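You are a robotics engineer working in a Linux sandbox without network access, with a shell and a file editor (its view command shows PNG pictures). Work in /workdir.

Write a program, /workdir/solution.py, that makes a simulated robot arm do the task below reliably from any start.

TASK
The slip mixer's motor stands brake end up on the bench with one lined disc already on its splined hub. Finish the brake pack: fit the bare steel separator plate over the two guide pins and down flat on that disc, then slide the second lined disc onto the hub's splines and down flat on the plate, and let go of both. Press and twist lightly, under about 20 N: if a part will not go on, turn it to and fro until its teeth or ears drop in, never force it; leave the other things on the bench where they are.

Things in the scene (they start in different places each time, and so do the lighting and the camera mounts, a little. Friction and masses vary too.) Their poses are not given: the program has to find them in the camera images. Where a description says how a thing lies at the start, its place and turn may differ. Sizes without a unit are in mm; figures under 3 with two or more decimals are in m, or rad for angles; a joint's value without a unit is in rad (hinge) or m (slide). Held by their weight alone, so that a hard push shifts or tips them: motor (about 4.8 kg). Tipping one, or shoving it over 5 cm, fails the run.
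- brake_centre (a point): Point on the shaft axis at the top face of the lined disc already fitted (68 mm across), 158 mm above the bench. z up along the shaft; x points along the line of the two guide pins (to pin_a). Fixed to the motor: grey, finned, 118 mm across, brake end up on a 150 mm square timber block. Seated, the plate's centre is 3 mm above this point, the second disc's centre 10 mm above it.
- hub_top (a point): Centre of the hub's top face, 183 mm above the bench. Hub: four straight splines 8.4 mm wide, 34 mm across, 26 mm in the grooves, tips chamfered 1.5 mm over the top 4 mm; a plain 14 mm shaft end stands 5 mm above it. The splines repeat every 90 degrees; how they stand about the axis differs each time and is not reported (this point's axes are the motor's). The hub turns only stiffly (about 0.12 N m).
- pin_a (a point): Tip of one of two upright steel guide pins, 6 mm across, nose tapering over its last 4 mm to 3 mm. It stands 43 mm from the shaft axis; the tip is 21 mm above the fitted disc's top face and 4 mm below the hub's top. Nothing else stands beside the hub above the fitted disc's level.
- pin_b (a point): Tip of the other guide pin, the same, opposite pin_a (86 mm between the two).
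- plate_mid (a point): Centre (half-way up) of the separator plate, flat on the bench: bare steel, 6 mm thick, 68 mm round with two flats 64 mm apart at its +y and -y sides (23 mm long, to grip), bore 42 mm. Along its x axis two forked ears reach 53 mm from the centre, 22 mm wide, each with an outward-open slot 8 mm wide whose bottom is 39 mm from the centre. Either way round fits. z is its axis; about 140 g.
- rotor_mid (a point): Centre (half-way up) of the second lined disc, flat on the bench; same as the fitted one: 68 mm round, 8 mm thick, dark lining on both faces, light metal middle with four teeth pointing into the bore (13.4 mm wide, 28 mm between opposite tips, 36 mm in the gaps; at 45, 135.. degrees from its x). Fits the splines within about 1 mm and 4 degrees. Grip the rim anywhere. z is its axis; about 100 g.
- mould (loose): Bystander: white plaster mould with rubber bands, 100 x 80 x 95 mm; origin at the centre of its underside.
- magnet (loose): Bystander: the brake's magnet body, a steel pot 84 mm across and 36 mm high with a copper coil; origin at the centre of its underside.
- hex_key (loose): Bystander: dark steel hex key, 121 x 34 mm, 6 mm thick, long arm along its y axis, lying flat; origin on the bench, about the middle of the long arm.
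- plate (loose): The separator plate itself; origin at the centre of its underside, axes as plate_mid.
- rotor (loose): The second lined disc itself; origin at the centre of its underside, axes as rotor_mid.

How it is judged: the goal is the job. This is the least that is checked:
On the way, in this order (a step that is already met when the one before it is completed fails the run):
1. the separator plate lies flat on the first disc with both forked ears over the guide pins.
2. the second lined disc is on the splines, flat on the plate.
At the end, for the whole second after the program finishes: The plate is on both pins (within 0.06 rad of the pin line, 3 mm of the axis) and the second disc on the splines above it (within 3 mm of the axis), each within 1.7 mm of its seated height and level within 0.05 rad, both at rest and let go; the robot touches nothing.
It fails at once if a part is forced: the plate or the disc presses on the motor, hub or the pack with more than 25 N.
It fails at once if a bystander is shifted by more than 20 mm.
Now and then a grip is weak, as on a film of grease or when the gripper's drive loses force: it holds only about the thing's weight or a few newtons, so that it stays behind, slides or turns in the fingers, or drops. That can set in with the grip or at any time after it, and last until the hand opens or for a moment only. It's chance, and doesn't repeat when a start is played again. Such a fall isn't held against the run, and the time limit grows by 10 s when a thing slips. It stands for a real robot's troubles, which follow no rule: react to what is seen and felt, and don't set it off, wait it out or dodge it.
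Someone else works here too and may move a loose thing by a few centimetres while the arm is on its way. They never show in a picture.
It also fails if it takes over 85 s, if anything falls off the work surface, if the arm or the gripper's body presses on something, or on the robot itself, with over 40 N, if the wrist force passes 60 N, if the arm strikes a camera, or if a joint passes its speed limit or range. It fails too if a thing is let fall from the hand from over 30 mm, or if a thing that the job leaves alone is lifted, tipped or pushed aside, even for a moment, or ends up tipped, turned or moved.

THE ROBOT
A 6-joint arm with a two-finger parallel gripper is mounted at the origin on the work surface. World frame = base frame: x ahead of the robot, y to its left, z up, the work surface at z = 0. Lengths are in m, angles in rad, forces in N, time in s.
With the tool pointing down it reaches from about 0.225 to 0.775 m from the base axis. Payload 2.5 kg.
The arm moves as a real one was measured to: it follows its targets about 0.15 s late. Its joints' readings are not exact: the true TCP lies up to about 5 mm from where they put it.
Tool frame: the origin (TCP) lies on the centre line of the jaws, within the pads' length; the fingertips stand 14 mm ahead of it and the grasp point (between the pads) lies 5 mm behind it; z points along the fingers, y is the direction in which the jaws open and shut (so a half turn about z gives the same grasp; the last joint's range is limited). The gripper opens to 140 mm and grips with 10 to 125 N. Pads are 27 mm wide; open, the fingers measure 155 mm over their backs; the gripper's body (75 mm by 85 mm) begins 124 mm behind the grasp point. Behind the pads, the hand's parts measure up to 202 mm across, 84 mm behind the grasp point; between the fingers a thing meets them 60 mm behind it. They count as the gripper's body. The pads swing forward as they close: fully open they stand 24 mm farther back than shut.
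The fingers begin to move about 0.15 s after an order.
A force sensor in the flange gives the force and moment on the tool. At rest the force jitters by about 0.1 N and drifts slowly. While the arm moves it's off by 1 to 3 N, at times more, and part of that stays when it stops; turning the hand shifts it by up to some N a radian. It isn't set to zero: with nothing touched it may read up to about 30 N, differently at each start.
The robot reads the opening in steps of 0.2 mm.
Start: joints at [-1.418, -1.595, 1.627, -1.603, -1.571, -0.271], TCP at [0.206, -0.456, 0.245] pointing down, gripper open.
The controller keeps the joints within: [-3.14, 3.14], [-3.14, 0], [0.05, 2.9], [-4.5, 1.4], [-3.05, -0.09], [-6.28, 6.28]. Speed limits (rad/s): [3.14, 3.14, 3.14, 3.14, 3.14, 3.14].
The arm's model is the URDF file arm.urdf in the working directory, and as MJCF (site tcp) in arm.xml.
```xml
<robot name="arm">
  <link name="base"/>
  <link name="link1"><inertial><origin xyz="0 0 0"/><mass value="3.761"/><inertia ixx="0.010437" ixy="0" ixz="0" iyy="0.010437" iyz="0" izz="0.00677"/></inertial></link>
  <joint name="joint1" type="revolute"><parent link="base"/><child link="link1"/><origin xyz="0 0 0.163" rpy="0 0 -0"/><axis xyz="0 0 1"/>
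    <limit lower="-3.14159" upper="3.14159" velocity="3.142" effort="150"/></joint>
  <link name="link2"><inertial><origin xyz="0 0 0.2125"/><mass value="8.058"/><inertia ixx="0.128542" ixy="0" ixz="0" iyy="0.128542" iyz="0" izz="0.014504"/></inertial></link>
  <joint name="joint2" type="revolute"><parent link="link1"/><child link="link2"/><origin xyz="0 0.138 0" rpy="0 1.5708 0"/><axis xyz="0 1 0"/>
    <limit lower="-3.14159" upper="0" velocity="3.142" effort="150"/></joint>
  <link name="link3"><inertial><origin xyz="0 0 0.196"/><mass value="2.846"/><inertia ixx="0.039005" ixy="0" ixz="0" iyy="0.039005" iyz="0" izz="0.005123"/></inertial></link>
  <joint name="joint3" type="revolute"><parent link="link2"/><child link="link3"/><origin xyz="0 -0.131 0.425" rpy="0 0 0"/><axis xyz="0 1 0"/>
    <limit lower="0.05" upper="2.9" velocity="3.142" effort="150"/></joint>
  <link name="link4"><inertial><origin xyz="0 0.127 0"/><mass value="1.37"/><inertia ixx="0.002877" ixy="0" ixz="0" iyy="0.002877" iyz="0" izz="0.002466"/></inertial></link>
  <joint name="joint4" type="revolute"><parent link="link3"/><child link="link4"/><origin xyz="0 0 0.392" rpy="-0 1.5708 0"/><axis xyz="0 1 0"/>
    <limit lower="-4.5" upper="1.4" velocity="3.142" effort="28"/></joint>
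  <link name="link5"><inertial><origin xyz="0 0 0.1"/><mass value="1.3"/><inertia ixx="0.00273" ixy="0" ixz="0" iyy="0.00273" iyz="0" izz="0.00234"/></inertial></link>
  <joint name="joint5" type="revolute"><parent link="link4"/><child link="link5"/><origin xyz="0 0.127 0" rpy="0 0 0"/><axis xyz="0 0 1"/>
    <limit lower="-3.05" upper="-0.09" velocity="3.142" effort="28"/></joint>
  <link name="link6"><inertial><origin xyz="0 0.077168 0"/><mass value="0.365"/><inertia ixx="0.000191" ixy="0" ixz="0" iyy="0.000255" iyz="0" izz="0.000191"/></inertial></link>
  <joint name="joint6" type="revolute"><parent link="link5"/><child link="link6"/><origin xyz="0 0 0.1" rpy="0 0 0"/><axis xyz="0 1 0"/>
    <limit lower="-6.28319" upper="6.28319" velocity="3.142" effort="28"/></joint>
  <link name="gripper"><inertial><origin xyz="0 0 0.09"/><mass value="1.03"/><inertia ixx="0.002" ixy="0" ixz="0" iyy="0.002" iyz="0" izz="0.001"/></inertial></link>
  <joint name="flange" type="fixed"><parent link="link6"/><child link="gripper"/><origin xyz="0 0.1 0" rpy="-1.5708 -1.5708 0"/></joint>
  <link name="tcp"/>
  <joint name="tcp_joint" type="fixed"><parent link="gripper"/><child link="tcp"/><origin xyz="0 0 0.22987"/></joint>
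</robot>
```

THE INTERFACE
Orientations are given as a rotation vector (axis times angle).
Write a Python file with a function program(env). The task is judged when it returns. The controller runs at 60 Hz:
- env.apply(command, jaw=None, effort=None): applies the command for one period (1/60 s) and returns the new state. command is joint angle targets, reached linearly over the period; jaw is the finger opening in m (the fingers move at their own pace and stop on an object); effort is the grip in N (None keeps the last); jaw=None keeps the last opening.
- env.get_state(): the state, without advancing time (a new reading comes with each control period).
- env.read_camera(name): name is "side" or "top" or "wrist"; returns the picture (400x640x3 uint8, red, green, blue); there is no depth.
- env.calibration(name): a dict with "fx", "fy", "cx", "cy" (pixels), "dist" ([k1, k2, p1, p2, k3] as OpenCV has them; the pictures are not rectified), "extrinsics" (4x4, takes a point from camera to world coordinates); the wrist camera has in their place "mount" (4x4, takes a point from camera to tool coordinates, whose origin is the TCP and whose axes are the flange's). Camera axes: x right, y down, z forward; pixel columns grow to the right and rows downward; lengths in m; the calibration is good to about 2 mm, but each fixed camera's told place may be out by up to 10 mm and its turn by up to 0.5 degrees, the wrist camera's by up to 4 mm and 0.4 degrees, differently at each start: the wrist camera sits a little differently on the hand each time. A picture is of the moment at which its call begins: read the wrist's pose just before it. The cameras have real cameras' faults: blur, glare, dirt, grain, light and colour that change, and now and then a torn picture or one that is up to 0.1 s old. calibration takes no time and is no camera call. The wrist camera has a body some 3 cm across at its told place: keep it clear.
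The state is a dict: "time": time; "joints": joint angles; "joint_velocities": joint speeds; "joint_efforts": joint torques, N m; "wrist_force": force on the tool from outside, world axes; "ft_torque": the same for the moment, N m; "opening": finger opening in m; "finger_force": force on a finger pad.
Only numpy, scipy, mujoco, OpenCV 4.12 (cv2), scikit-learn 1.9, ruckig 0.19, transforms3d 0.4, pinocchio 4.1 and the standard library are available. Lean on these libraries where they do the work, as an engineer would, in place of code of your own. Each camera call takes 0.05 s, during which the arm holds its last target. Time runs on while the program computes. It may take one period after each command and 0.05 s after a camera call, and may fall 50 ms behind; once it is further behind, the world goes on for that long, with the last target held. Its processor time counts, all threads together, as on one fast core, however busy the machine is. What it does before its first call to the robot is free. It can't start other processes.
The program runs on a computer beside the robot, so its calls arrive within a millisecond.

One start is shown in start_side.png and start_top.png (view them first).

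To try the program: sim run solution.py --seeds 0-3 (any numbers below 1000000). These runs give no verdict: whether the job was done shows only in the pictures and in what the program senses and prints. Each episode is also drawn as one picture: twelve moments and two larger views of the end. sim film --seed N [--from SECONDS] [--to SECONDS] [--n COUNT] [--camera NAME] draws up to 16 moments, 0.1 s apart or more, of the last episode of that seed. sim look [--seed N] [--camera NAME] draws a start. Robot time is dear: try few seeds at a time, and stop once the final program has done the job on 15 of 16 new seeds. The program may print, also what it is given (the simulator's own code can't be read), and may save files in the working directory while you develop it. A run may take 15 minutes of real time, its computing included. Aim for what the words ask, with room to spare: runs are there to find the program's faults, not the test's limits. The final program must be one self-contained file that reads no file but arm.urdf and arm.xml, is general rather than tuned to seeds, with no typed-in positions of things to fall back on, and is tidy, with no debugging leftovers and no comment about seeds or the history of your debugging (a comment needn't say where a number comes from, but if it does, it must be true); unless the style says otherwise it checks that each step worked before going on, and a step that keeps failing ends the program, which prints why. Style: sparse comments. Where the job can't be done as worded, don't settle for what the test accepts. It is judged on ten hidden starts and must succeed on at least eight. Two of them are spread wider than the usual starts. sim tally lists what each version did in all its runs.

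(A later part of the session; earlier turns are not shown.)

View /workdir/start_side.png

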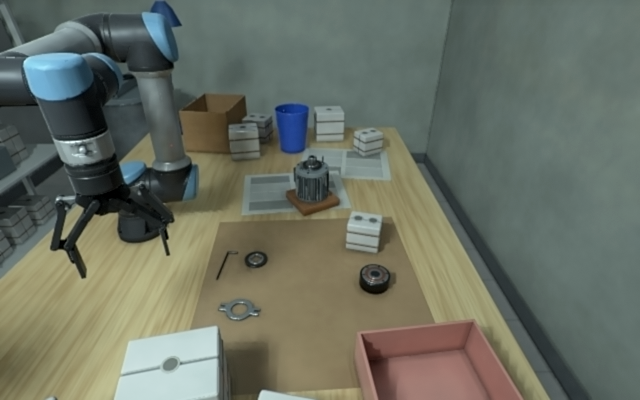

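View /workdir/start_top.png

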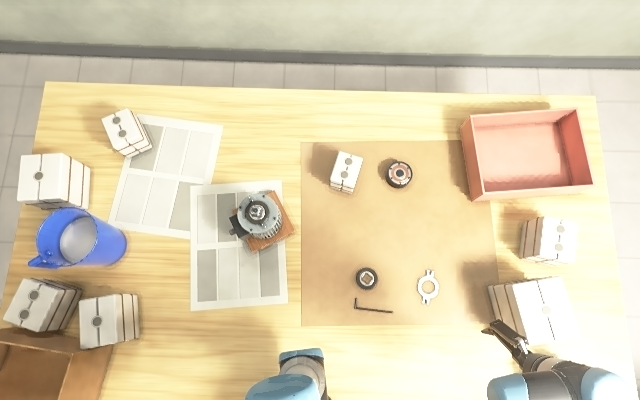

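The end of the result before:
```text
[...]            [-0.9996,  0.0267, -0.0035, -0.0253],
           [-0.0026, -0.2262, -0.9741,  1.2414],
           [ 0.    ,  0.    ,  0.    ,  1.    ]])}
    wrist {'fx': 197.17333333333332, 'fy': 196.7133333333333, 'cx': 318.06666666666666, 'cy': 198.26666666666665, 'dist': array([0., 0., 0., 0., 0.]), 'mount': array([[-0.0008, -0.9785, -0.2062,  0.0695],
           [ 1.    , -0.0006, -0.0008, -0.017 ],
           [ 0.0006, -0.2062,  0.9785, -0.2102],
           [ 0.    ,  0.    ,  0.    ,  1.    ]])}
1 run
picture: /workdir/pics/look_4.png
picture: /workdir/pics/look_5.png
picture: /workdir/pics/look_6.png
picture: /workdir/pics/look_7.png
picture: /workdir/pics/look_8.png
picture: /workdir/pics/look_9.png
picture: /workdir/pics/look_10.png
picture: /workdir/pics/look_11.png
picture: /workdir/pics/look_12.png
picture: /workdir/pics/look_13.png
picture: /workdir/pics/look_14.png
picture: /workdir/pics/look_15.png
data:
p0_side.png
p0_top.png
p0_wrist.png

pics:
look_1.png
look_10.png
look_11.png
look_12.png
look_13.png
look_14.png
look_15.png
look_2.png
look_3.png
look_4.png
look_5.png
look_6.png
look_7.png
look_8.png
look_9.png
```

```bash
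cd /workdir; python -c "
import cv2,numpy as np
im=[cv2.imread(f'pics/look_{i}.png') for i in range(4,16)]
print(im[0].shape)
cv2.imwrite('data/m.png',np.vstack([np.hstack(im[i*3:i*3+3]) for i in range(4)]))"
```

View /workdir/data/m.png

View /workdir/data/p0_wrist.png

```text
(400, 640, 3)
```

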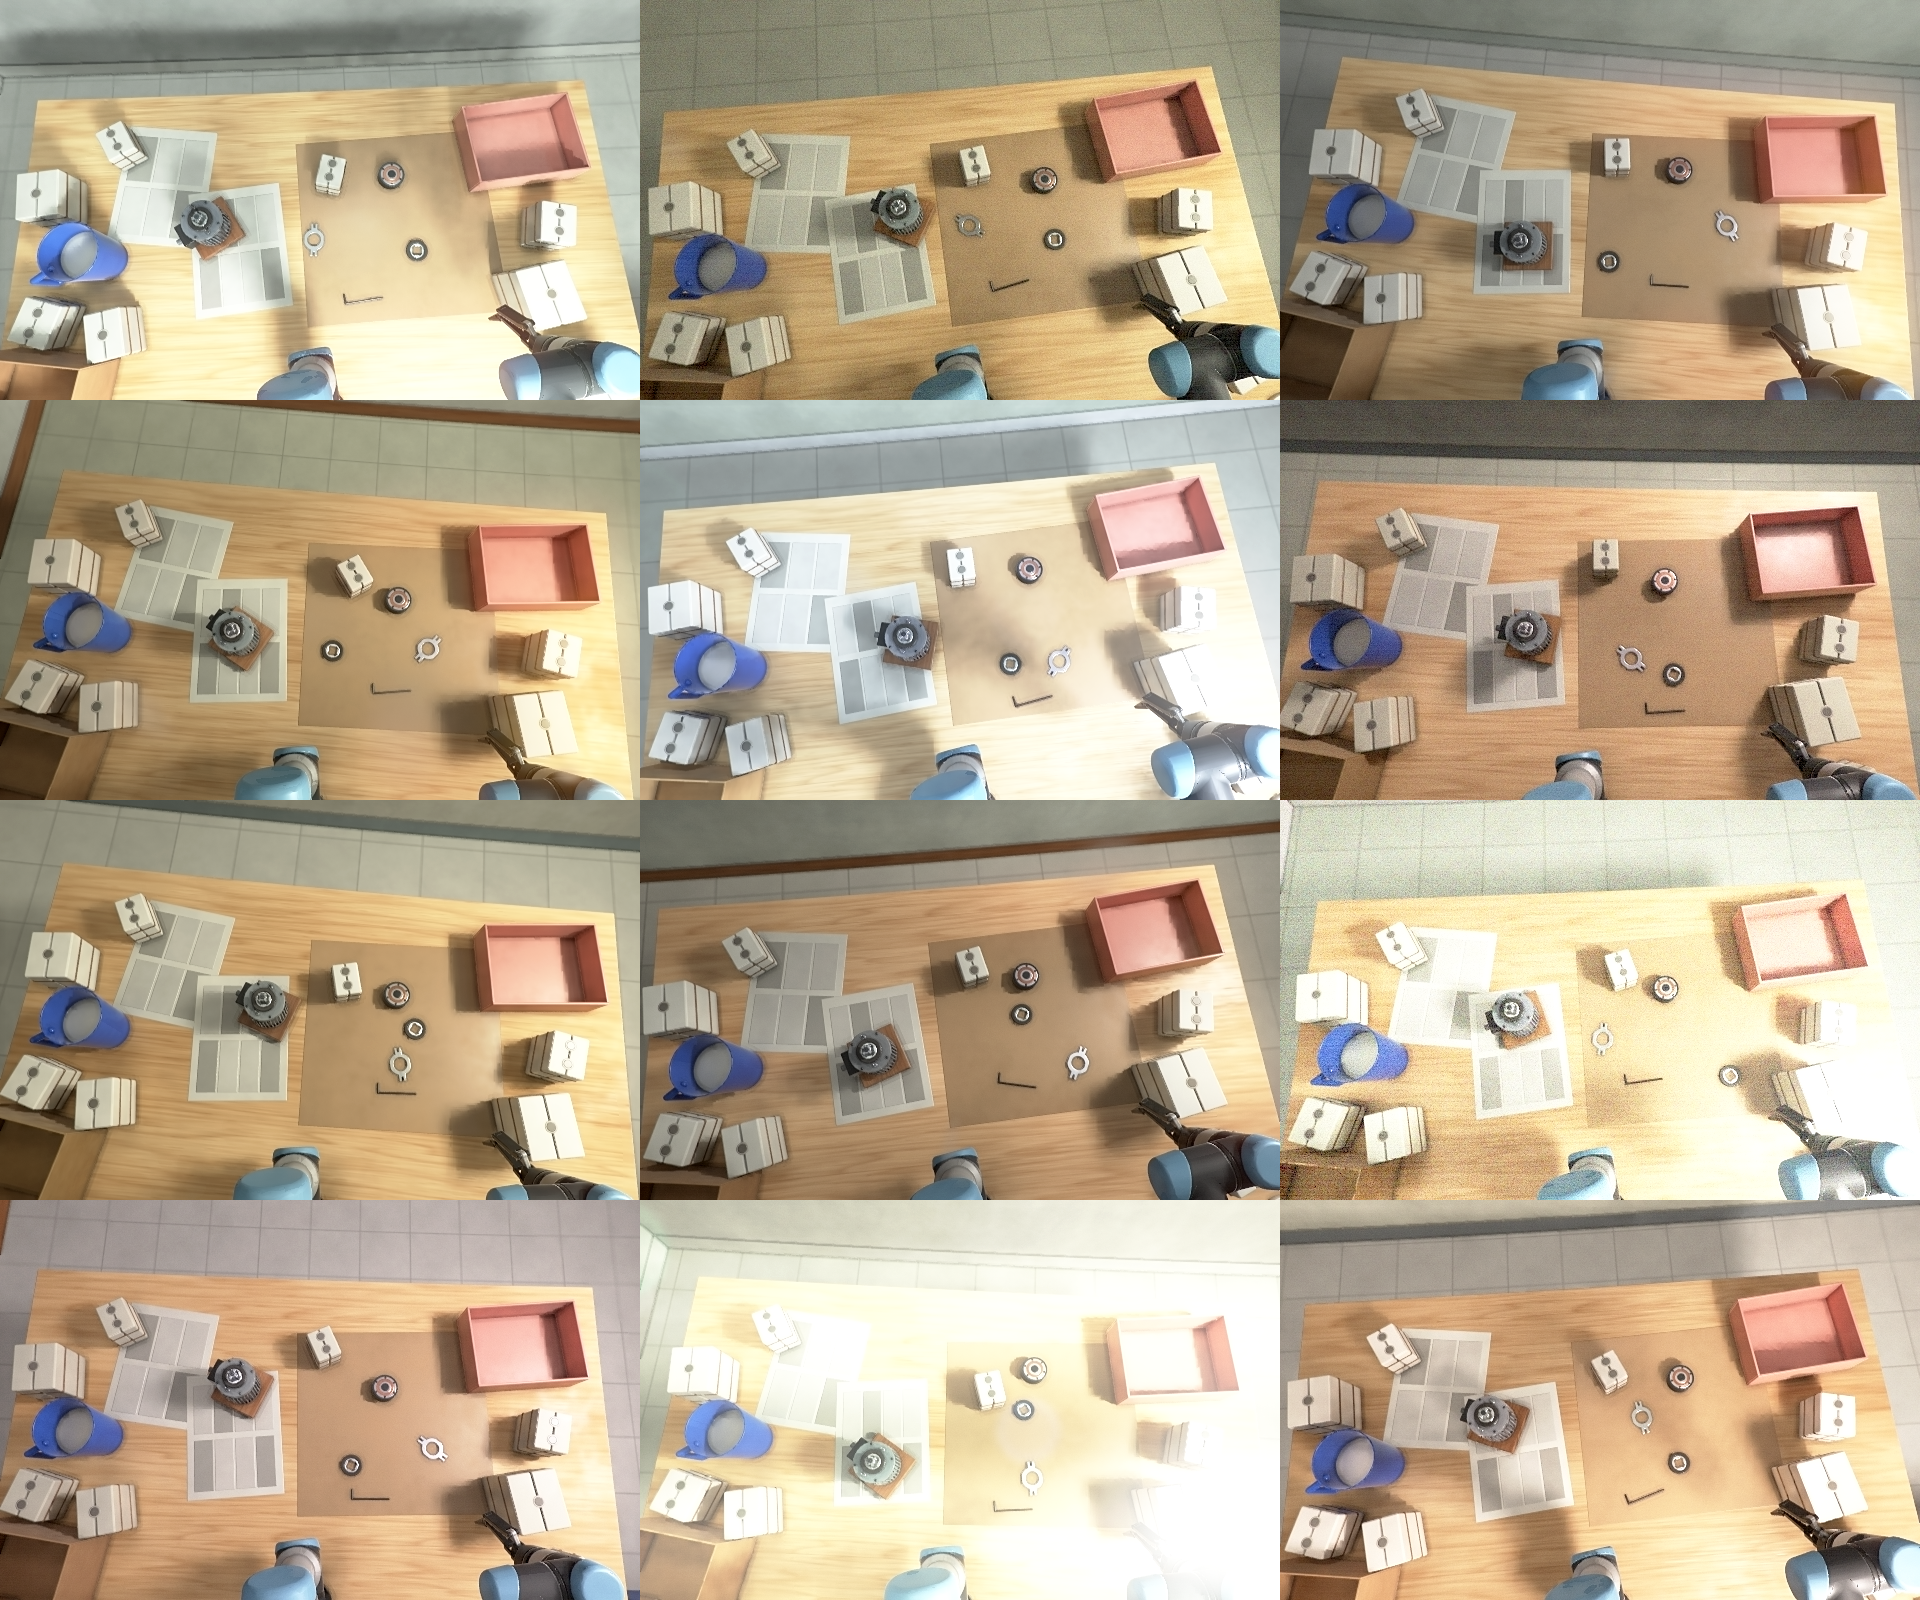

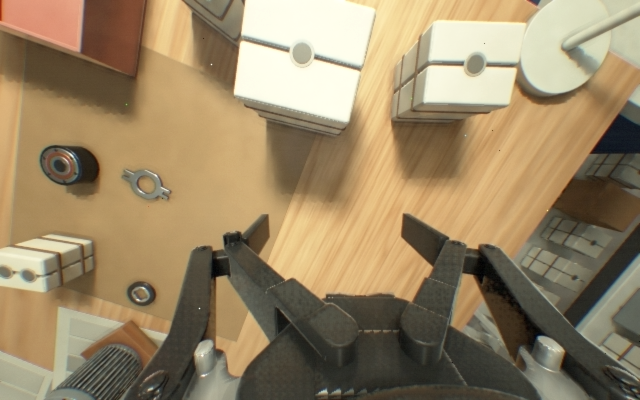

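```bash
cd /workdir; cat > dev/base.py <<'E'
import numpy as np, cv2, pickle, mujoco
from scipy.spatial.transform import Rotation as Rot
DT=1/60
M=mujoco.MjModel.from_xml_path("arm.xml"); D=mujoco.MjData(M)
def fk(q):
    D.qpos[:]=q; mujoco.mj_kinematics(M,D)
    T=np.eye(4); T[:3,:3]=D.site_xmat[0].reshape(3,3); T[:3,3]=D.site_xpos[0]; return T
def down(yaw):
    c,s=np.cos(yaw),np.sin(yaw); return np.array([[c,s,0],[s,-c,0],[0,0,-1.]])
def ik(p,R,q):
    q=q.copy(); J=np.zeros((6,6))
    for _ in range(30):
        T=fk(q); e=np.r_[p-T[:3,3],Rot.from_matrix(R@T[:3,:3].T).as_rotvec()]
        if abs(e).max()<1e-6: break
        mujoco.mj_comPos(M,D); mujoco.mj_jacSite(M,D,J[:3],J[3:],0)
        q+=np.clip(np.linalg.solve(J,e),-.3,.3)
    return q
class A:
    def __init__(s,env):
        s.env=env; s.st=env.get_state(); s.q=s.st['joints'].copy(); T=fk(s.q)
        s.x=np.r_[T[:3,3],np.arctan2(T[1,0],T[0,0])]; s.log=[]; s.shots=[]
        s.cal={c:env.calibration(c) for c in('side','top','wrist')}
    def step(s,x,jaw=None,effort=None):
        s.x=np.array(x); s.q=ik(s.x[:3],down(s.x[3]),s.q); s.st=s.env.apply(s.q,jaw,effort)
        s.log.append(np.r_[s.st['time'],s.x,fk(s.st['joints'])[:3,3],s.st['wrist_force'],s.st['ft_torque'],s.st['opening'],s.st['finger_force']])
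    def move(s,x,T,**k):
        x0=s.x.copy(); n=int(T*60)
        for i in range(1,n+1):
            u=i/n; s.step(x0+(np.array(x)-x0)*u**3*(10-15*u+6*u*u),**k)
    def wait(s,T,**k):
        for i in range(int(T*60)): s.step(s.x,**k)
    def shot(s,c,tag):
        st=s.env.get_state(); im=s.env.read_camera(c); s.shots.append(dict(cam=c,tag=tag,q=st['joints'],im=im,op=st['opening'],t=st['time']))
    def save(s,n): pickle.dump(dict(cal=s.cal,log=np.array(s.log),shots=s.shots),open(f'data/{n}.pkl','wb'))
def back(cal,uv,z):
    K=np.array([[cal['fx'],0,cal['cx']],[0,cal['fy'],cal['cy']],[0,0,1]])
    n=cv2.undistortPoints(np.array([[uv]],float),K,cal['dist'])[0,0]; E=cal['extrinsics']; d=E[:3,:3]@np.r_[n,1]
    return E[:3,3]+d*(z-E[2,3])/d[2]
E
cat dev/base.py > dev/p1.py; cat >> dev/p1.py <<'E'
def program(env):
    np.set_printoptions(precision=4,suppress=True)
    a=A(env); print(a.x)
    a.shot('top','top'); a.shot('side','side')
    m=back(a.cal['top'],(257,211),.17); p=back(a.cal['top'],(428,287),.006); r=back(a.cal['top'],(366,278),.008)
    print(m,p,r)
    y0=a.x[3]
    print(y0)
    a.move([.42,-.15,.27,0],2,jaw=.09); a.wait(.4); a.shot('wrist','survey')
    a.move([*m[:2],.27,0],1.2); a.wait(.4); a.shot('wrist','m27')
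    a.move([*m[:2],.215,0],.8); a.wait(.4); a.shot('wrist','m215');a.shot('wrist','m215b')
    a.move([m[0]-.05,m[1],.215,0],.8); a.wait(.4); a.shot('wrist','m215off')
    a.move([*m[:2],.215,-1.57],1.5); a.wait(.4); a.shot('wrist','m215r')
    a.move([*m[:2],.26,-1.57],.5)
    a.move([*r[:2],.26,0],1.5); a.move([*r[:2],.05,0],1.2);a.wait(.4); a.shot('wrist','r05')
    a.move([*p[:2],.05,0],1.2);a.wait(.4); a.shot('wrist','p05')
    a.move([p[0]+.12,p[1],.05,0],1.0,jaw=.075);a.move([p[0]+.12,p[1],.025,0],.6);a.wait(.5)
    f0=a.st['wrist_force'][2]
    for i in range(400):
        a.step(a.x-[0,0,.006/60,0])
        if a.st['wrist_force'][2]-f0>4: break
    a.wait(.7); print(a.x,a.st); a.shot('wrist','touch');a.shot('side','touch')
    a.move(a.x+[0,0,.02,0],.5); a.wait(.3)
    a.save('p1')
E
sim run dev/p1.py --seeds 0
```

```text
seed 0: ran (21.43 s)
  peaks (forces smoothed over 0.04 s; joint_speed as a share of its limit): {'wrist_N': 14.37, 'joint_speed': 0.89}
  printed:
    [ 0.2056 -0.4558  0.2452 -1.147 ]
    [0.5757 0.1525 0.17  ] [ 0.362  -0.3429  0.006 ] [ 0.3935 -0.1561  0.008 ]
    -1.1469923267607913
    [ 0.482  -0.3429  0.0104  0.    ] {'time': 19.2333, 'joints': array([-0.8468, -1.2073,  1.8011, -2.1655, -1.5712, -0.8468]), 'joint_velocities': array([ 0.0002, -0.0003,  0.0001,  0.0004, -0.0003, -0.    ]), 'joint_efforts': array([ -0.4704, -29.6615, -17.9997,  -3.2115,   0.4336,  -0.1867]), 'wrist_force': array([ -1.1041,  19.6608, -14.9093]), 'ft_torque': array([ 1.331 ,  1.4978, -0.181 ]), 'finger_force': 6.346940253536104, 'opening': 0.074994}
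seed 0 drawn, picture: /workdir/pics/film_2_0.png
1 run
```

```bash
cd /workdir; python -c "
import cv2,numpy as np,pickle
np.set_printoptions(precision=4,suppress=True,linewidth=200)
d=pickle.load(open('data/p1.pkl','rb'))
im=[s['im'][...,::-1] for s in d['shots'] if s['cam']=='wrist']
print([s['tag'] for s in d['shots'] if s['cam']=='wrist'])
cv2.imwrite('data/m.png',np.vstack([np.hstack(im[i*3:i*3+3]) for i in range(3)]))
cr=[cv2.resize(i[120:280,240:420],None,fx=3.5,fy=3.5,interpolation=cv2.INTER_CUBIC) for i in im]
cv2.imwrite('data/m2.png',np.vstack([np.hstack([cr[2],cr[4],cr[5]]),np.hstack([cr[1],cr[6],cr[7]])]))
L=d['log']
print(L[-115:-20:2][:,[0,3,7,8,9,10,14,15]])
print(L[::20][:,[0,1,2,3,4,5,6,7,8,9,10,14]])
"; python -c "import matplotlib; print(matplotlib.__version__)"
```

View /workdir/data/m.png

View /workdir/data/m2.png

```text
['survey', 'm27', 'm215', 'm215b', 'm215off', 'm215r', 'r05', 'p05', 'touch']
[[ 18.1333   0.0128   0.0136   3.4307  15.0285 -27.8572   0.075    0.    ]
 [ 18.1667   0.0126   0.0134   3.7443  15.1289 -28.2321   0.075    0.    ]
 [ 18.2      0.0124   0.0132   3.3945  14.6859 -28.469    0.075    0.    ]
 [ 18.2333   0.0122   0.013    3.2748  14.3167 -28.23     0.075    0.    ]
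 [ 18.2667   0.012    0.0128   3.3901  14.8639 -28.4083   0.075    0.    ]
 [ 18.3      0.0118   0.0126   4.1433  14.5594 -28.0248   0.075    0.    ]
 [ 18.3333   0.0116   0.0124   3.8286  14.3325 -28.0346   0.075    0.    ]
 [ 18.3667   0.0114   0.0122   3.4464  14.3247 -27.8275   0.075    0.    ]
 [ 18.4      0.0112   0.012    3.7605  14.5929 -28.073    0.075    0.    ]
 [ 18.4333   0.011    0.0118   3.2434  14.483  -27.7943   0.075    0.    ]
 [ 18.4667   0.0108   0.0116   3.7131  14.4202 -28.2379   0.075    0.    ]
 [ 18.5      0.0106   0.0114   3.4416  14.2646 -27.7886   0.075    0.    ]
 [ 18.5333   0.0104   0.0113   2.2055  15.8492 -22.9758   0.075    2.2206]
 [ 18.5667   0.0104   0.0112   1.0211  17.278  -19.9551   0.075    3.7958]
 [ 18.6      0.0104   0.0112  -0.0536  18.0675 -17.7238   0.075    4.9094]
 [ 18.6333   0.0104   0.0112  -0.1683  18.5016 -17.1108   0.075    5.5272]
 [ 18.6667   0.0104   0.0112  -0.8247  18.8776 -16.1855   0.075    5.8686]
 [ 18.7      0.0104   0.0111  -0.6174  19.056  -15.7806   0.075    6.0636]
 [ 18.7333   0.0104   0.0111  -0.8321  19.4894 -15.3269   0.075    6.1754]
 [ 18.7667   0.0104   0.0111  -1.2129  19.2955 -15.4454   0.075    6.2414]
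 [ 18.8      0.0104   0.0111  -1.1081  19.3147 -15.6956   0.075    6.2824]
 [ 18.8333   0.0104   0.0111  -1.2347  19.4891 -15.1189   0.075    6.3074]
 [ 18.8667   0.0104   0.0111  -0.9761  19.3681 -15.1501   0.075    6.3211]
 [ 18.9      0.0104   0.0111  -1.157   19.3285 -15.3805   0.075    6.3296]
 [ 18.9333   0.0104   0.0111  -1.1136  19.3275 -15.3579   0.075    6.3386]
 [ 18.9667   0.0104   0.0111  -1.4257  19.6366 -15.1634   0.075    6.3412]
 [ 19.       0.0104   0.0111  -1.2804  19.0795 -15.1069   0.075    6.3428]
 [ 19.0333   0.0104   0.0111  -1.1673  19.2803 -15.329    0.075    6.3454]
 [ 19.0667   0.0104   0.0111  -1.1594  19.4196 -15.2241   0.075    6.3453]
 [ 19.1      0.0104   0.0111  -0.9418  19.397  -15.2073   0.075    6.3443]
 [ 19.1333   0.0104   0.0111  -0.9042  19.4053 -15.1592   0.075    6.346 ]
 [ 19.1667   0.0104   0.0111  -0.8511  19.5658 -15.189    0.075    6.3447]
 [ 19.2      0.0104   0.0111  -0.9475  19.1903 -15.163    0.075    6.3467]
 [ 19.2333   0.0104   0.0111  -1.1041  19.6608 -14.9093   0.075    6.3469]
 [ 19.3667   0.0105   0.0111  -1.3194  19.3401 -15.1486   0.075    6.3476]
 [ 19.4      0.0108   0.0111  -1.2799  19.0631 -15.3117   0.075    6.3028]
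 [ 19.4333   0.0116   0.0111  -0.8091  19.2417 -16.083    0.075    5.8027]
 [ 19.4667   0.0128   0.0112   0.0292  17.9651 -19.8371   0.075    4.0281]
 [ 19.5      0.0146   0.0114   2.587   15.8889 -26.6457   0.075    0.7186]
 [ 19.5333   0.0167   0.0117   3.6312  14.7006 -28.5542   0.075    0.    ]
 [ 19.5667   0.0192   0.0125   4.059   14.6348 -28.4847   0.075    0.    ]
 [ 19.6      0.0216   0.0137   4.2139  15.4405 -29.1726   0.075    0.    ]
 [ 19.6333   0.0241   0.0153   3.3316  15.8446 -28.5361   0.075    0.    ]
 [ 19.6667   0.0262   0.0173   3.1588  15.5999 -29.2487   0.075    0.    ]
 [ 19.7      0.028    0.0193   3.5827  14.4209 -29.096    0.075    0.    ]
 [ 19.7333   0.0292   0.0215   3.0573  15.0498 -28.0153   0.075    0.    ]
 [ 19.7667   0.03     0.0235   3.5767  14.5909 -28.1251   0.075    0.    ]
 [ 19.8      0.0303   0.0254   3.1429  15.2999 -28.2966   0.075    0.    ]]
[[  0.1167   0.2056  -0.4558   0.2452  -1.147    0.2056  -0.4558   0.2452   8.9637  16.8226 -28.1738   0.1401]
 [  0.45     0.2143  -0.4434   0.2462  -1.1005   0.2084  -0.4517   0.2455   8.3951  16.0836 -28.0363   0.0927]
 [  0.7833   0.2533  -0.3878   0.2507  -0.8919   0.2344  -0.4151   0.2485   5.432   16.526  -27.9244   0.09  ]
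 [  1.1167   0.3162  -0.2981   0.258   -0.5556   0.2898  -0.3371   0.2549   4.8237  17.534  -28.3727   0.09  ]
 [  1.45     0.3776  -0.2104   0.2651  -0.2267   0.3544  -0.2451   0.2624   4.67    14.2368 -28.5326   0.09  ]
 [  1.7833   0.4134  -0.1594   0.2692  -0.0354   0.4019  -0.1765   0.2679   1.8792  16.3529 -28.6615   0.09  ]
 [  2.1167   0.42    -0.15     0.27     0.       0.4189  -0.1515   0.2699   2.9946  14.919  -28.3275   0.09  ]
 [  2.45     0.42    -0.15     0.27     0.       0.42    -0.15     0.27     2.882   15.0594 -28.8235   0.09  ]
 [  2.8333   0.4339  -0.123    0.27     0.       0.4237  -0.143    0.27     2.9665  13.946  -28.2399   0.09  ]
 [  3.1667   0.5019   0.0091   0.27     0.       0.4714  -0.0533   0.2703   2.0366  13.6416 -29.5849   0.09  ]
 [  3.5      0.5657   0.133    0.27     0.       0.545    0.0895   0.2705   5.2982  16.6287 -29.7775   0.09  ]
 [  3.8333   0.5757   0.1525   0.27     0.       0.5744   0.1499   0.2699   4.0215  14.7105 -27.8775   0.09  ]
 [  4.2167   0.5757   0.1525   0.27     0.       0.5757   0.1525   0.27     3.4316  14.9915 -28.0112   0.09  ]
 [  4.55     0.5757   0.1525   0.2489   0.       0.5759   0.1525   0.2621   4.2011  15.7409 -27.9651   0.09  ]
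 [  4.8833   0.5757   0.1525   0.2164   0.       0.5757   0.1525   0.2262   3.86    14.2461 -28.07     0.09  ]
 [  5.2167   0.5757   0.1525   0.215    0.       0.5757   0.1525   0.2152   3.3502  14.3183 -27.5924   0.09  ]
 [  5.65     0.5733   0.1525   0.215    0.       0.5755   0.1525   0.215    3.1781  14.698  -27.5962   0.09  ]
 [  5.9833   0.5412   0.1525   0.215    0.       0.5563   0.1525   0.215    4.5447  15.4901 -27.4093   0.09  ]
 [  6.3167   0.5257   0.1525   0.215    0.       0.5284   0.1525   0.2151   2.7899  14.6471 -27.8999   0.09  ]
 [  6.65     0.5257   0.1525   0.215    0.       0.5257   0.1525   0.215    3.7767  14.8952 -28.3303   0.09  ]
 [  7.0333   0.5282   0.1525   0.215   -0.0781   0.5263   0.1525   0.215    4.0347  14.048  -28.4014   0.09  ]
 [  7.3667   0.5425   0.1525   0.215   -0.5288   0.5355   0.1525   0.215    4.7566  16.3794 -27.9298   0.09  ]
 [  7.7      0.5626   0.1525   0.215   -1.1593   0.5545   0.1525   0.215    6.8695  17.8738 -29.5672   0.09  ]
 [  8.0333   0.5745   0.1525   0.215   -1.5323   0.5708   0.1525   0.215    9.7656  15.9783 -28.8991   0.09  ]
 [  8.3667   0.5757   0.1525   0.215   -1.57     0.5755   0.1525   0.215    9.9601  15.4317 -28.1962   0.09  ]
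 [  8.75     0.5757   0.1525   0.2154  -1.57     0.5757   0.1525   0.215    9.9879  15.9692 -28.2561   0.09  ]
 [  9.0833   0.5757   0.1525   0.2561  -1.57     0.5758   0.1525   0.2376   9.1228  15.165  -27.8014   0.09  ]
 [  9.4167   0.5713   0.1451   0.26    -1.5323   0.575    0.1513   0.2595  10.8905  16.5002 -28.308    0.09  ]
 [  9.75     0.528    0.0718   0.26    -1.1593   0.5506   0.1093   0.26    10.1462  16.7315 -28.2913   0.09  ]
 [ 10.0833   0.4548  -0.0521   0.26    -0.5288   0.4863  -0.0016   0.2605   7.702   18.6067 -28.1883   0.09  ]
 [ 10.4167   0.4025  -0.1407   0.26    -0.0781   0.4207  -0.1118   0.2602   3.627   15.7932 -27.2095   0.09  ]
 [ 10.75     0.3935  -0.1561   0.2599   0.       0.3948  -0.1539   0.26     2.8855  14.1138 -27.6126   0.09  ]
 [ 11.0833   0.3935  -0.1561   0.2202   0.       0.3937  -0.1562   0.2448   3.3659  13.9778 -28.2754   0.09  ]
 [ 11.4167   0.3935  -0.1561   0.1177   0.       0.3942  -0.1567   0.1613   3.4249  12.4879 -30.3166   0.09  ]
 [ 11.75     0.3935  -0.1561   0.0534   0.       0.3936  -0.1562   0.0718   3.8048  13.1379 -28.7824   0.09  ]
 [ 12.0833   0.3935  -0.1561   0.05     0.       0.3934  -0.156    0.0504   3.6526  14.6916 -28.2867   0.09  ]
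 [ 12.4667   0.3932  -0.1575   0.05     0.       0.3934  -0.1561   0.05     3.4619  15.3926 -28.0375   0.09  ]
 [ 12.8      0.3848  -0.2075   0.05     0.       0.3897  -0.1797   0.05     3.1272  16.6813 -28.3585   0.09  ]
 [ 13.1333   0.3692  -0.2998   0.05     0.       0.3762  -0.2625   0.0501   3.491   14.5209 -27.3911   0.09  ]
 [ 13.4667   0.3621  -0.3424   0.05     0.       0.364   -0.3318   0.05     2.3579  14.6299 -27.6838   0.09  ]
 [ 13.8      0.362   -0.3429   0.05     0.       0.362   -0.3428   0.05     3.6481  14.6444 -28.3453   0.09  ]
 [ 14.1833   0.3675  -0.3429   0.05     0.       0.3627  -0.3429   0.05     3.1466  15.0776 -28.18     0.084 ]
 [ 14.5167   0.4257  -0.3429   0.05     0.       0.3972  -0.3432   0.0502   2.9859  15.8591 -27.5633   0.075 ]
 [ 14.85     0.4788  -0.3429   0.05     0.       0.4624  -0.3432   0.0501   3.2434  14.9108 -29.1577   0.075 ]
 [ 15.1833   0.482   -0.3429   0.0457   0.       0.4816  -0.3429   0.0494   2.8747  15.1088 -27.6746   0.075 ]
 [ 15.5167   0.482   -0.3429   0.0255   0.       0.4819  -0.3429   0.032    2.549   14.403  -28.227    0.075 ]
 [ 15.85     0.482   -0.3429   0.025    0.       0.4819  -0.3429   0.0251   3.861   15.3213 -28.0292   0.075 ]
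 [ 16.1833   0.482   -0.3429   0.0245   0.       0.482   -0.3429   0.025    3.712   15.1686 -28.0823   0.075 ]
 [ 16.5167   0.482   -0.3429   0.0225   0.       0.482   -0.3429   0.0233   3.5656  15.4518 -27.8083   0.075 ]
 [ 16.85     0.482   -0.3429   0.0205   0.       0.482   -0.3429   0.0213   3.5869  15.2371 -28.0355   0.075 ]
 [ 17.1833   0.482   -0.3429   0.0185   0.       0.482   -0.3429   0.0193   3.3718  14.9369 -27.989    0.075 ]
 [ 17.5167   0.482   -0.3429   0.0165   0.       0.482   -0.3429   0.0173   3.3546  14.4162 -28.5652   0.075 ]
 [ 17.85     0.482   -0.3429   0.0145   0.       0.482   -0.3429   0.0153   3.1214  15.2447 -28.8146   0.075 ]
 [ 18.1833   0.482   -0.3429   0.0125   0.       0.482   -0.3429   0.0133   3.5901  14.6773 -28.4154   0.075 ]
 [ 18.5167   0.482   -0.3429   0.0105   0.       0.482   -0.3429   0.0113   3.0882  14.7544 -25.0217   0.075 ]
 [ 18.85     0.482   -0.3429   0.0104   0.       0.482   -0.3431   0.0111  -1.061   19.2501 -15.124    0.075 ]
 [ 19.1833   0.482   -0.3429   0.0104   0.       0.482   -0.3431   0.0111  -1.2448  19.1698 -14.9776   0.075 ]
 [ 19.6167   0.482   -0.3429   0.0229   0.       0.4819  -0.3428   0.0145   4.0324  15.4041 -28.787    0.075 ]
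 [ 19.95     0.482   -0.3429   0.0304   0.       0.482   -0.343    0.0297   3.2371  14.5375 -28.0872   0.075 ]]
Traceback (most recent call last):
  File "<string>", line 1, in <module>
    import matplotlib; print(matplotlib.__version__)
    ^^^^^^^^^^^^^^^^^
ModuleNotFoundError: No module named 'matplotlib'
```

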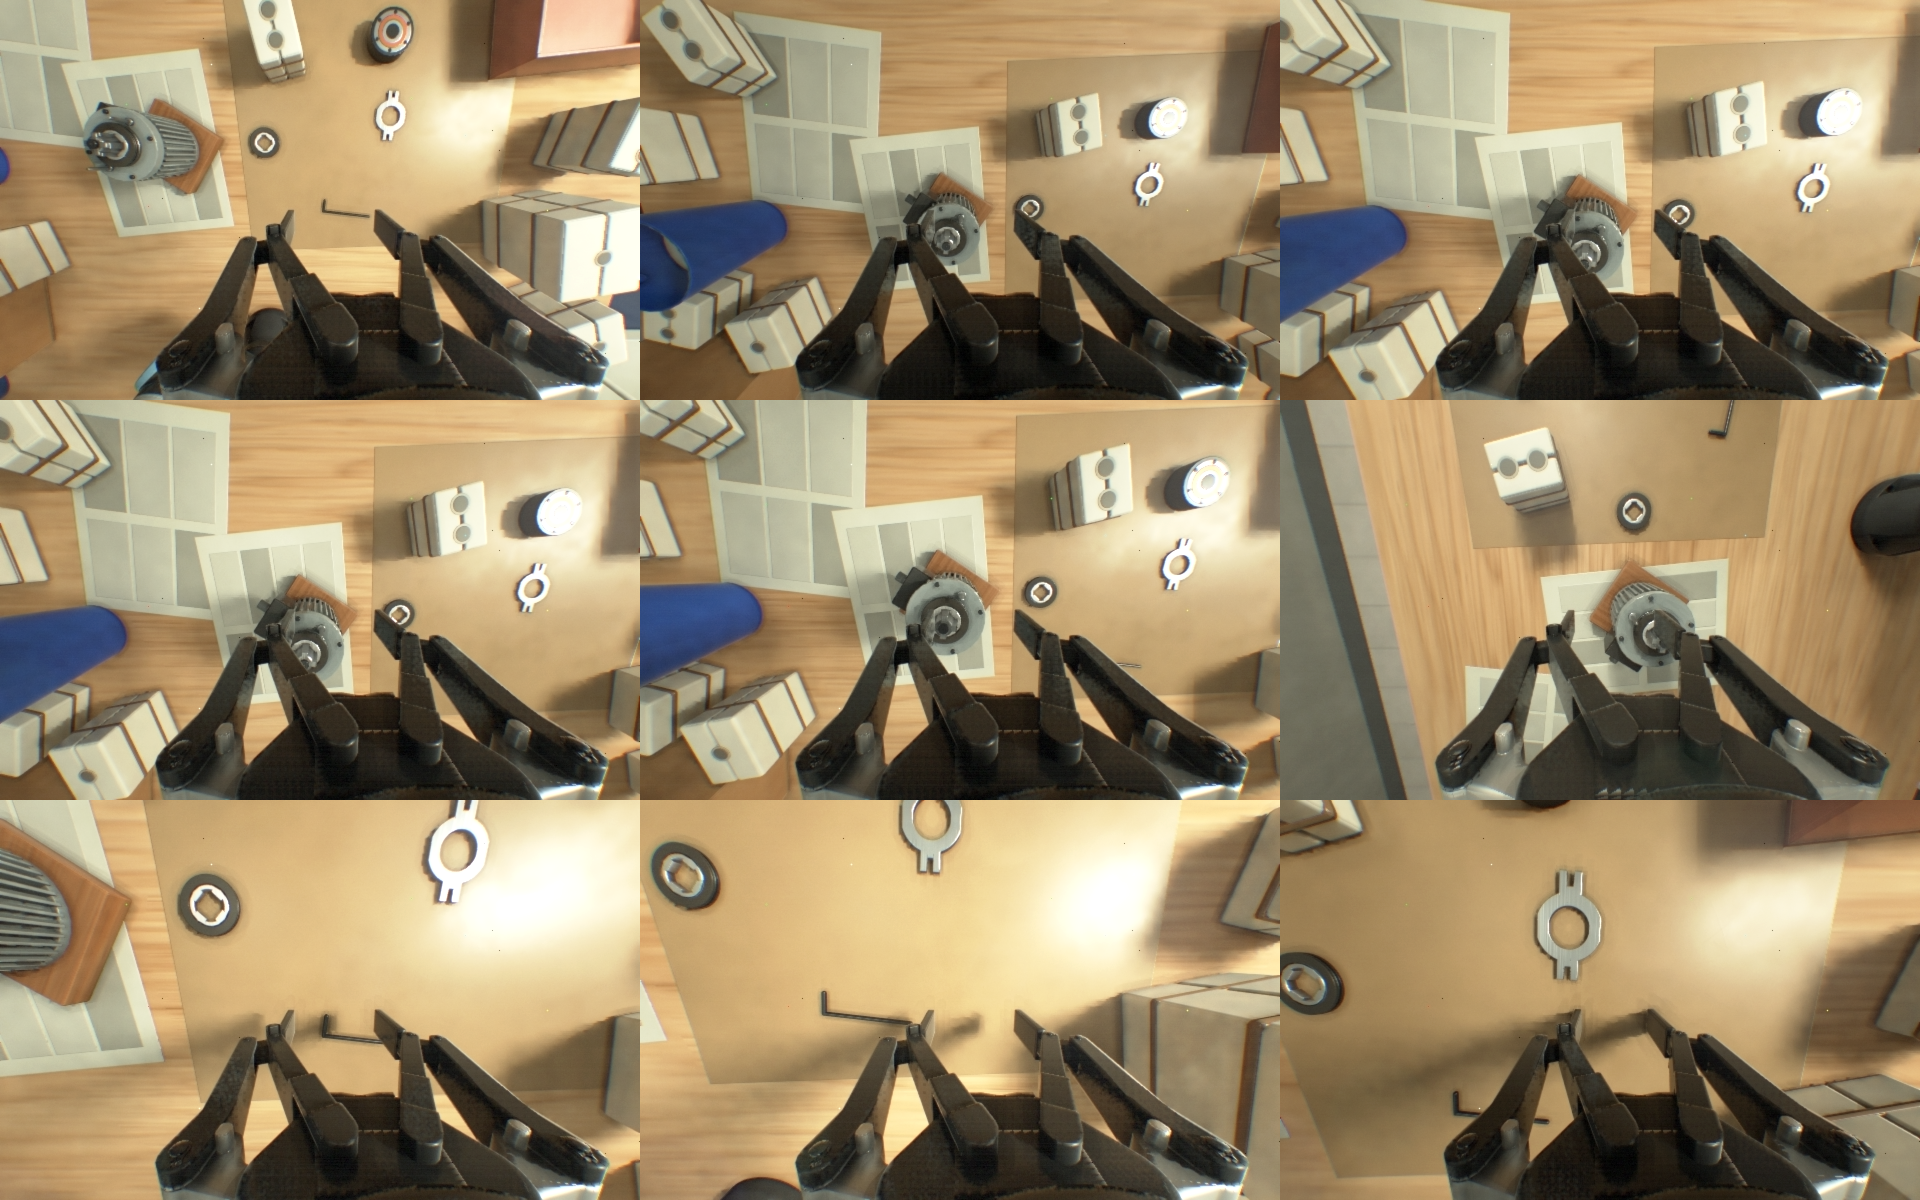

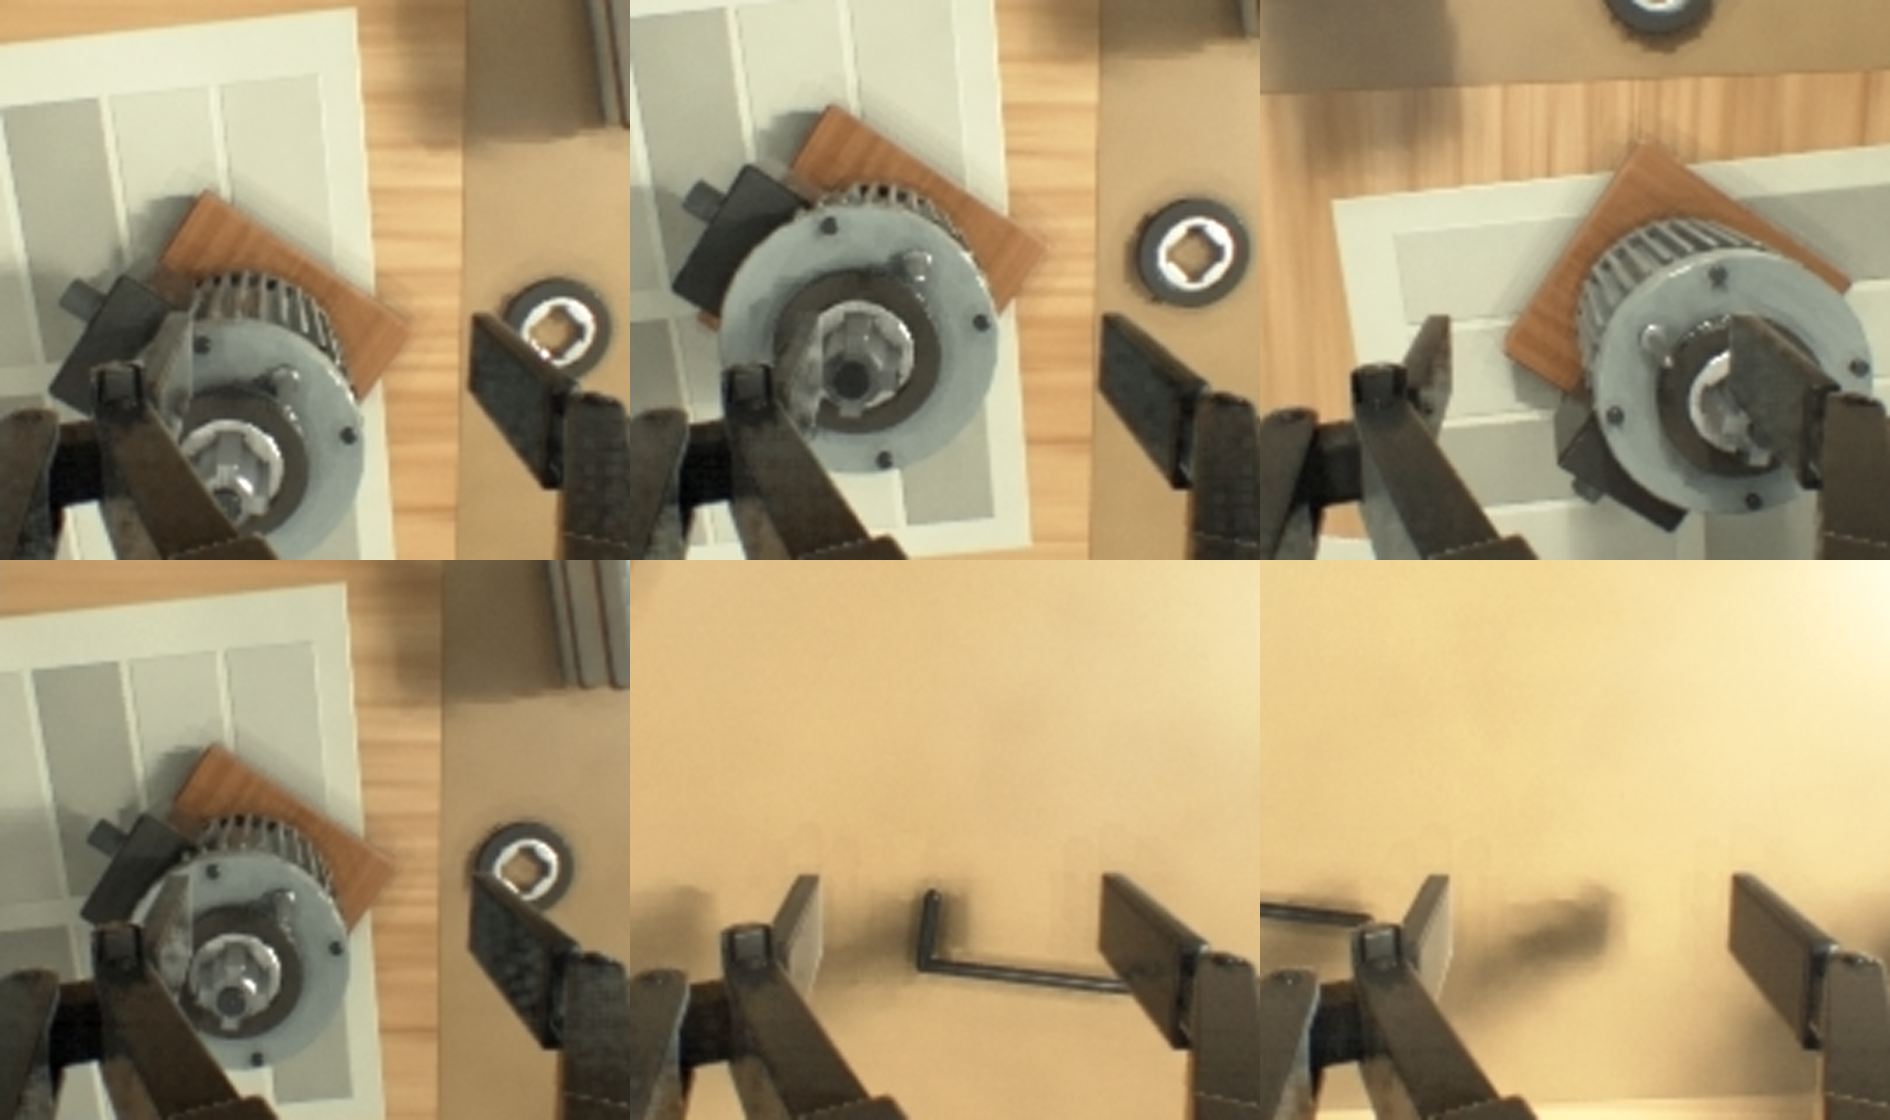

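```bash
cd /workdir; cat > dev/v.py <<'E'
import sys; sys.path.insert(0,'dev')
from base import *
np.set_printoptions(precision=4,suppress=True,linewidth=200)
def campose(d,s):
    c=d['cal'][s['cam']]
    return fk(s['q'])@c['mount'] if s['cam']=='wrist' else c['extrinsics']
def proj(d,s,P):
    c=d['cal'][s['cam']];T=campose(d,s); X=(P-T[:3,3])@T[:3,:3]; n=X[...,:2]/X[...,2:]; r=(n**2).sum(-1,keepdims=True)
    n=n*(1+c['dist'][0]*r+c['dist'][1]*r*r); return n*[c['fx'],c['fy']]+[c['cx'],c['cy']]
def rect(d,s,c,z,half,res):
    g=np.arange(-half,half,res); X,Y=np.meshgrid(c[0]+g,c[1]-g); uv=proj(d,s,np.dstack([X,Y,X*0+z])).astype(np.float32)
    return cv2.remap(s['im'][...,::-1].copy(),uv,None,cv2.INTER_CUBIC)
E
python -c "
import sys; sys.path.insert(0,'dev')
from v import *
d=pickle.load(open('data/p1.pkl','rb')); S={s['tag']+s['cam'][0]:s for s in d['shots']}
ims=[rect(d,S[k],(.565,.18),.155,.1,.0004) for k in ['topt','sides','surveyw','m27w','m215offw','m215rw']]
cv2.imwrite('data/m.png',np.vstack([np.hstack(ims[:3]),np.hstack(ims[3:])]))
L=d['log']
# lag identification
from scipy.optimize import least_squares
from scipy.signal import lfilter
t=np.arange(L[0,0],L[-1,0],1/60)
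for ax in range(3):
  u=np.interp(t,L[:,0],L[:,1+ax]); y=np.interp(t,L[:,0],L[:,5+ax])
  def f(p):
    a=np.exp(-1/60/p[0]); v=lfilter([1-a],[1,-a],u-u[0])+u[0]; return np.interp(t-p[1],t,v)-y
  r=least_squares(f,[.08,.05]); print(r.x,r.fun.std())
"
```

View /workdir/data/m.png

```text
[0.082  0.0636] 0.0002771538853938919
[0.0821 0.0649] 0.00030022021662072583
[0.0788 0.0674] 0.00017937952281641342
```

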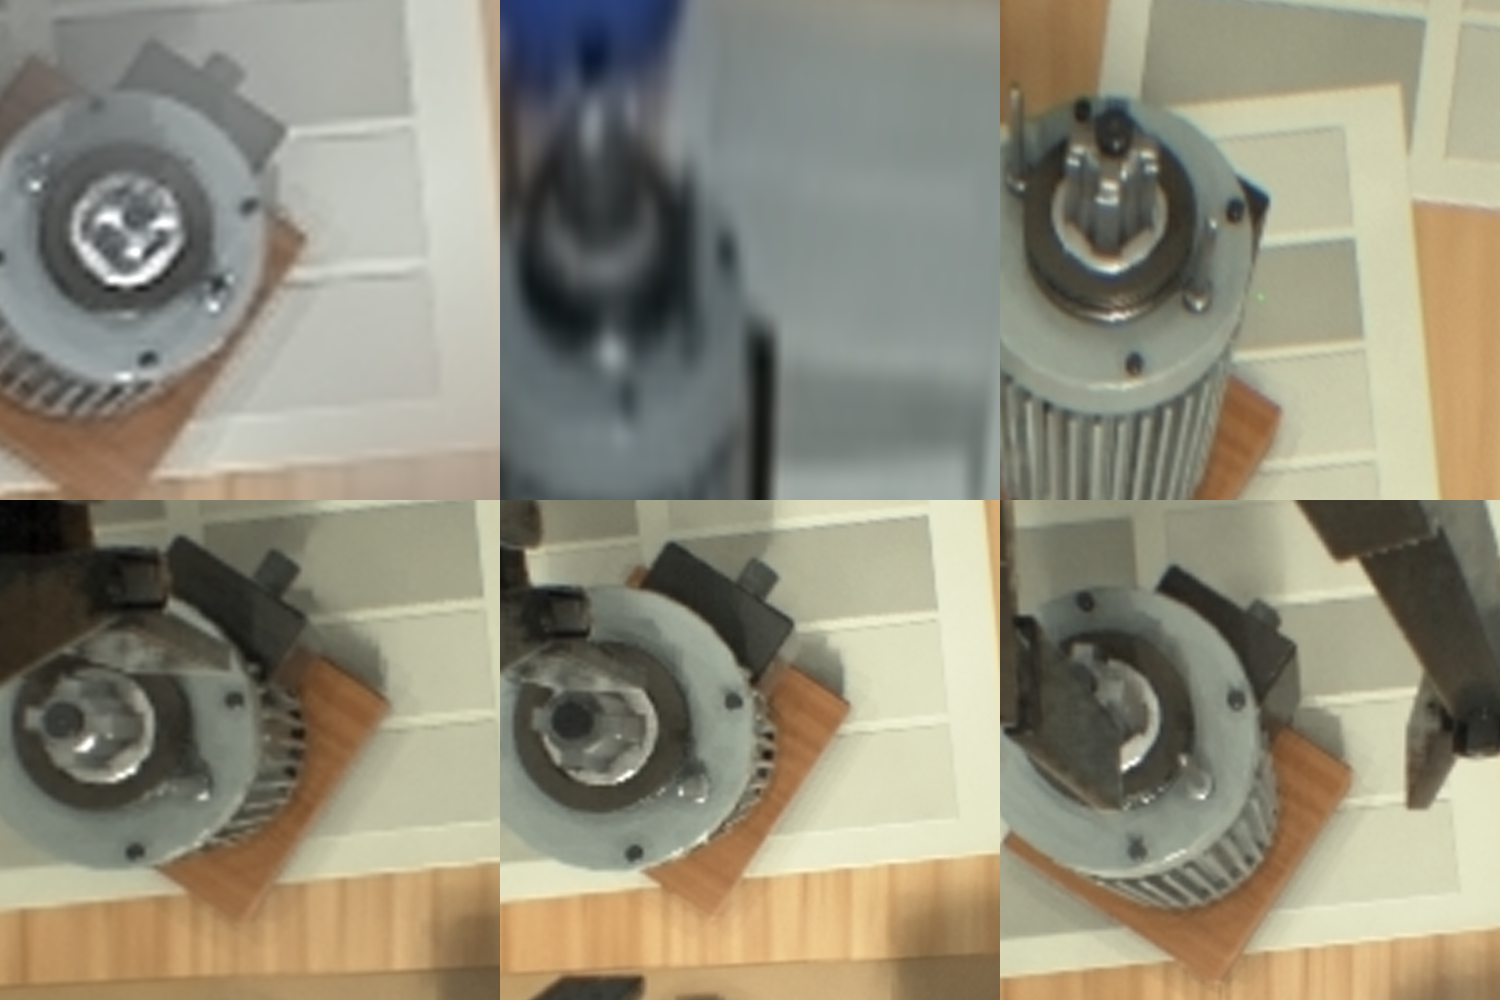

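```bash
cd /workdir; python - <<'E'
import sys; sys.path.insert(0,'dev')
from v import *
d=pickle.load(open('data/p1.pkl','rb')); S={s['tag']+s['cam'][0]:s for s in d['shots']}
def b(k,uv,z):
    c=dict(d['cal']['wrist']); c['extrinsics']=campose(d,S[k]); return back(c,uv,z)
print(b('touchw',(288.5,126),.006),b('touchw',(290,72),.006),b('touchw',(287,178),.006),b('r05w',(209,104),.008),b('surveyw',(264,142),.008))
E
```

```text
[ 0.5828 -0.2953  0.006 ] [ 0.6333 -0.2984  0.006 ] [ 0.5288 -0.292   0.006 ] [ 0.5246 -0.0093  0.008 ] [ 0.5231 -0.0079  0.008 ]
```

```bash
cd /workdir; sed -i 's/def step(s,x,jaw=None,effort=None):/tilt=0\n    def step(s,x,jaw=None,effort=None):/; s/ik(s.x\[:3\],down(s.x\[3\]),s.q)/ik(s.x[:3],down(s.x[3])@Rot.from_rotvec([0,s.x[4],0]).as_matrix(),s.q)/; s/np.arctan2(T\[1,0\],T\[0,0\])\]; s.log/np.arctan2(T[1,0],T[0,0]),0]; s.log/' dev/base.py
cat dev/base.py > dev/p2.py; cat >> dev/p2.py <<'E'
def pick(a,p,yaw,tag,w):
    a.move([p[0]-.07,p[1],.045,yaw,0],1.5,jaw=w+.016);a.wait(.4); a.shot('wrist',tag+'off')
    a.move([*p,.025,yaw,0],.9);a.wait(.4); a.shot('wrist',tag+'on')
    a.move([*p,.016,yaw,0],.4)
    for i in range(400):
        a.step(a.x-[0,0,.006/60,0,0])
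        if a.st['finger_force']>.5: break
    z=fk(a.st['joints'])[2,3]; print(tag,'touch',z)
    a.move([*p,z+.0035,yaw,0],.2); a.wait(.2); a.wait(1,jaw=w-.02,effort=50); print(a.st); a.shot('wrist',tag+'grip')
    a.move(a.x+[0,0,.05,0,0],.7); a.wait(.4); a.shot('wrist',tag+'held'); print(a.st)
    return z+.0035
def program(env):
    np.set_printoptions(precision=4,suppress=True)
    a=A(env); m=np.array([.506,.19]); 
    a.move([.38,.0,.27,0,0],2.6,jaw=.12)
    def close(yaw,tilt,h,off,tag,T):
        R=down(yaw)@Rot.from_rotvec([0,tilt,0]).as_matrix()
        cam=np.r_[m-off*np.array([np.cos(yaw),np.sin(yaw)]),.183+h]
        p=cam-R@a.cal['wrist']['mount'][:3,3]; print(tag,p)
        a.move([*p,yaw,tilt],T); a.wait(.4); a.shot('wrist',tag)
    close(0,0,.24,0,'c0',1.2)
    close(0,-.35,.15,0,'c1',1.2)
    close(0,-.35,.12,0,'c2',.6)
    close(0,-.35,.16,0,'c3',.6)
    close(-.58,0,.26,0,'c4',1.2)
    a.move([*m,.22,-.58,0],.9); a.wait(.4); a.shot('wrist','over')
    a.move([.5,-.1,.24,-.3,0],1.2)
    p=np.array([.581,-.295]); z=pick(a,p,-.06,'p',.064)
    a.move([.55,-.15,.22,-.3,0],1.2)
    a.move([m[0]-.06,m[1]+.04,.215,-.58,0],1.5);a.wait(.4); a.shot('wrist','pnear')
    a.move([*m,.205,-.58,0],.8);a.wait(.4); a.shot('wrist','pover')
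    a.move([.55,-.15,.22,-.3,0],1.5); a.move([*p,z+.01,-.06,0],1.3);a.move([*p,z,-.06,0],.5); a.wait(.8,jaw=.08)
    a.move([*p,.08,-.06,0],.6)
    p=np.array([.5246,-.009]); z=pick(a,p,0,'r',.068)
    a.move([*p,.22,-.3,0],1.0)
    a.move([*m,.205,-.58,0],1.3);a.wait(.4); a.shot('wrist','rover')
    a.save('p2')
E
python - <<'E'
import sys; sys.path.insert(0,'dev')
from v import *
R=down(0)@Rot.from_rotvec([0,-.35,0]).as_matrix(); print(R, R@[.0695,-.017,-.21])
E
```

```text
[[ 0.9394  0.     -0.3429]
 [ 0.     -1.      0.    ]
 [-0.3429  0.     -0.9394]] [0.1373 0.017  0.1734]
```

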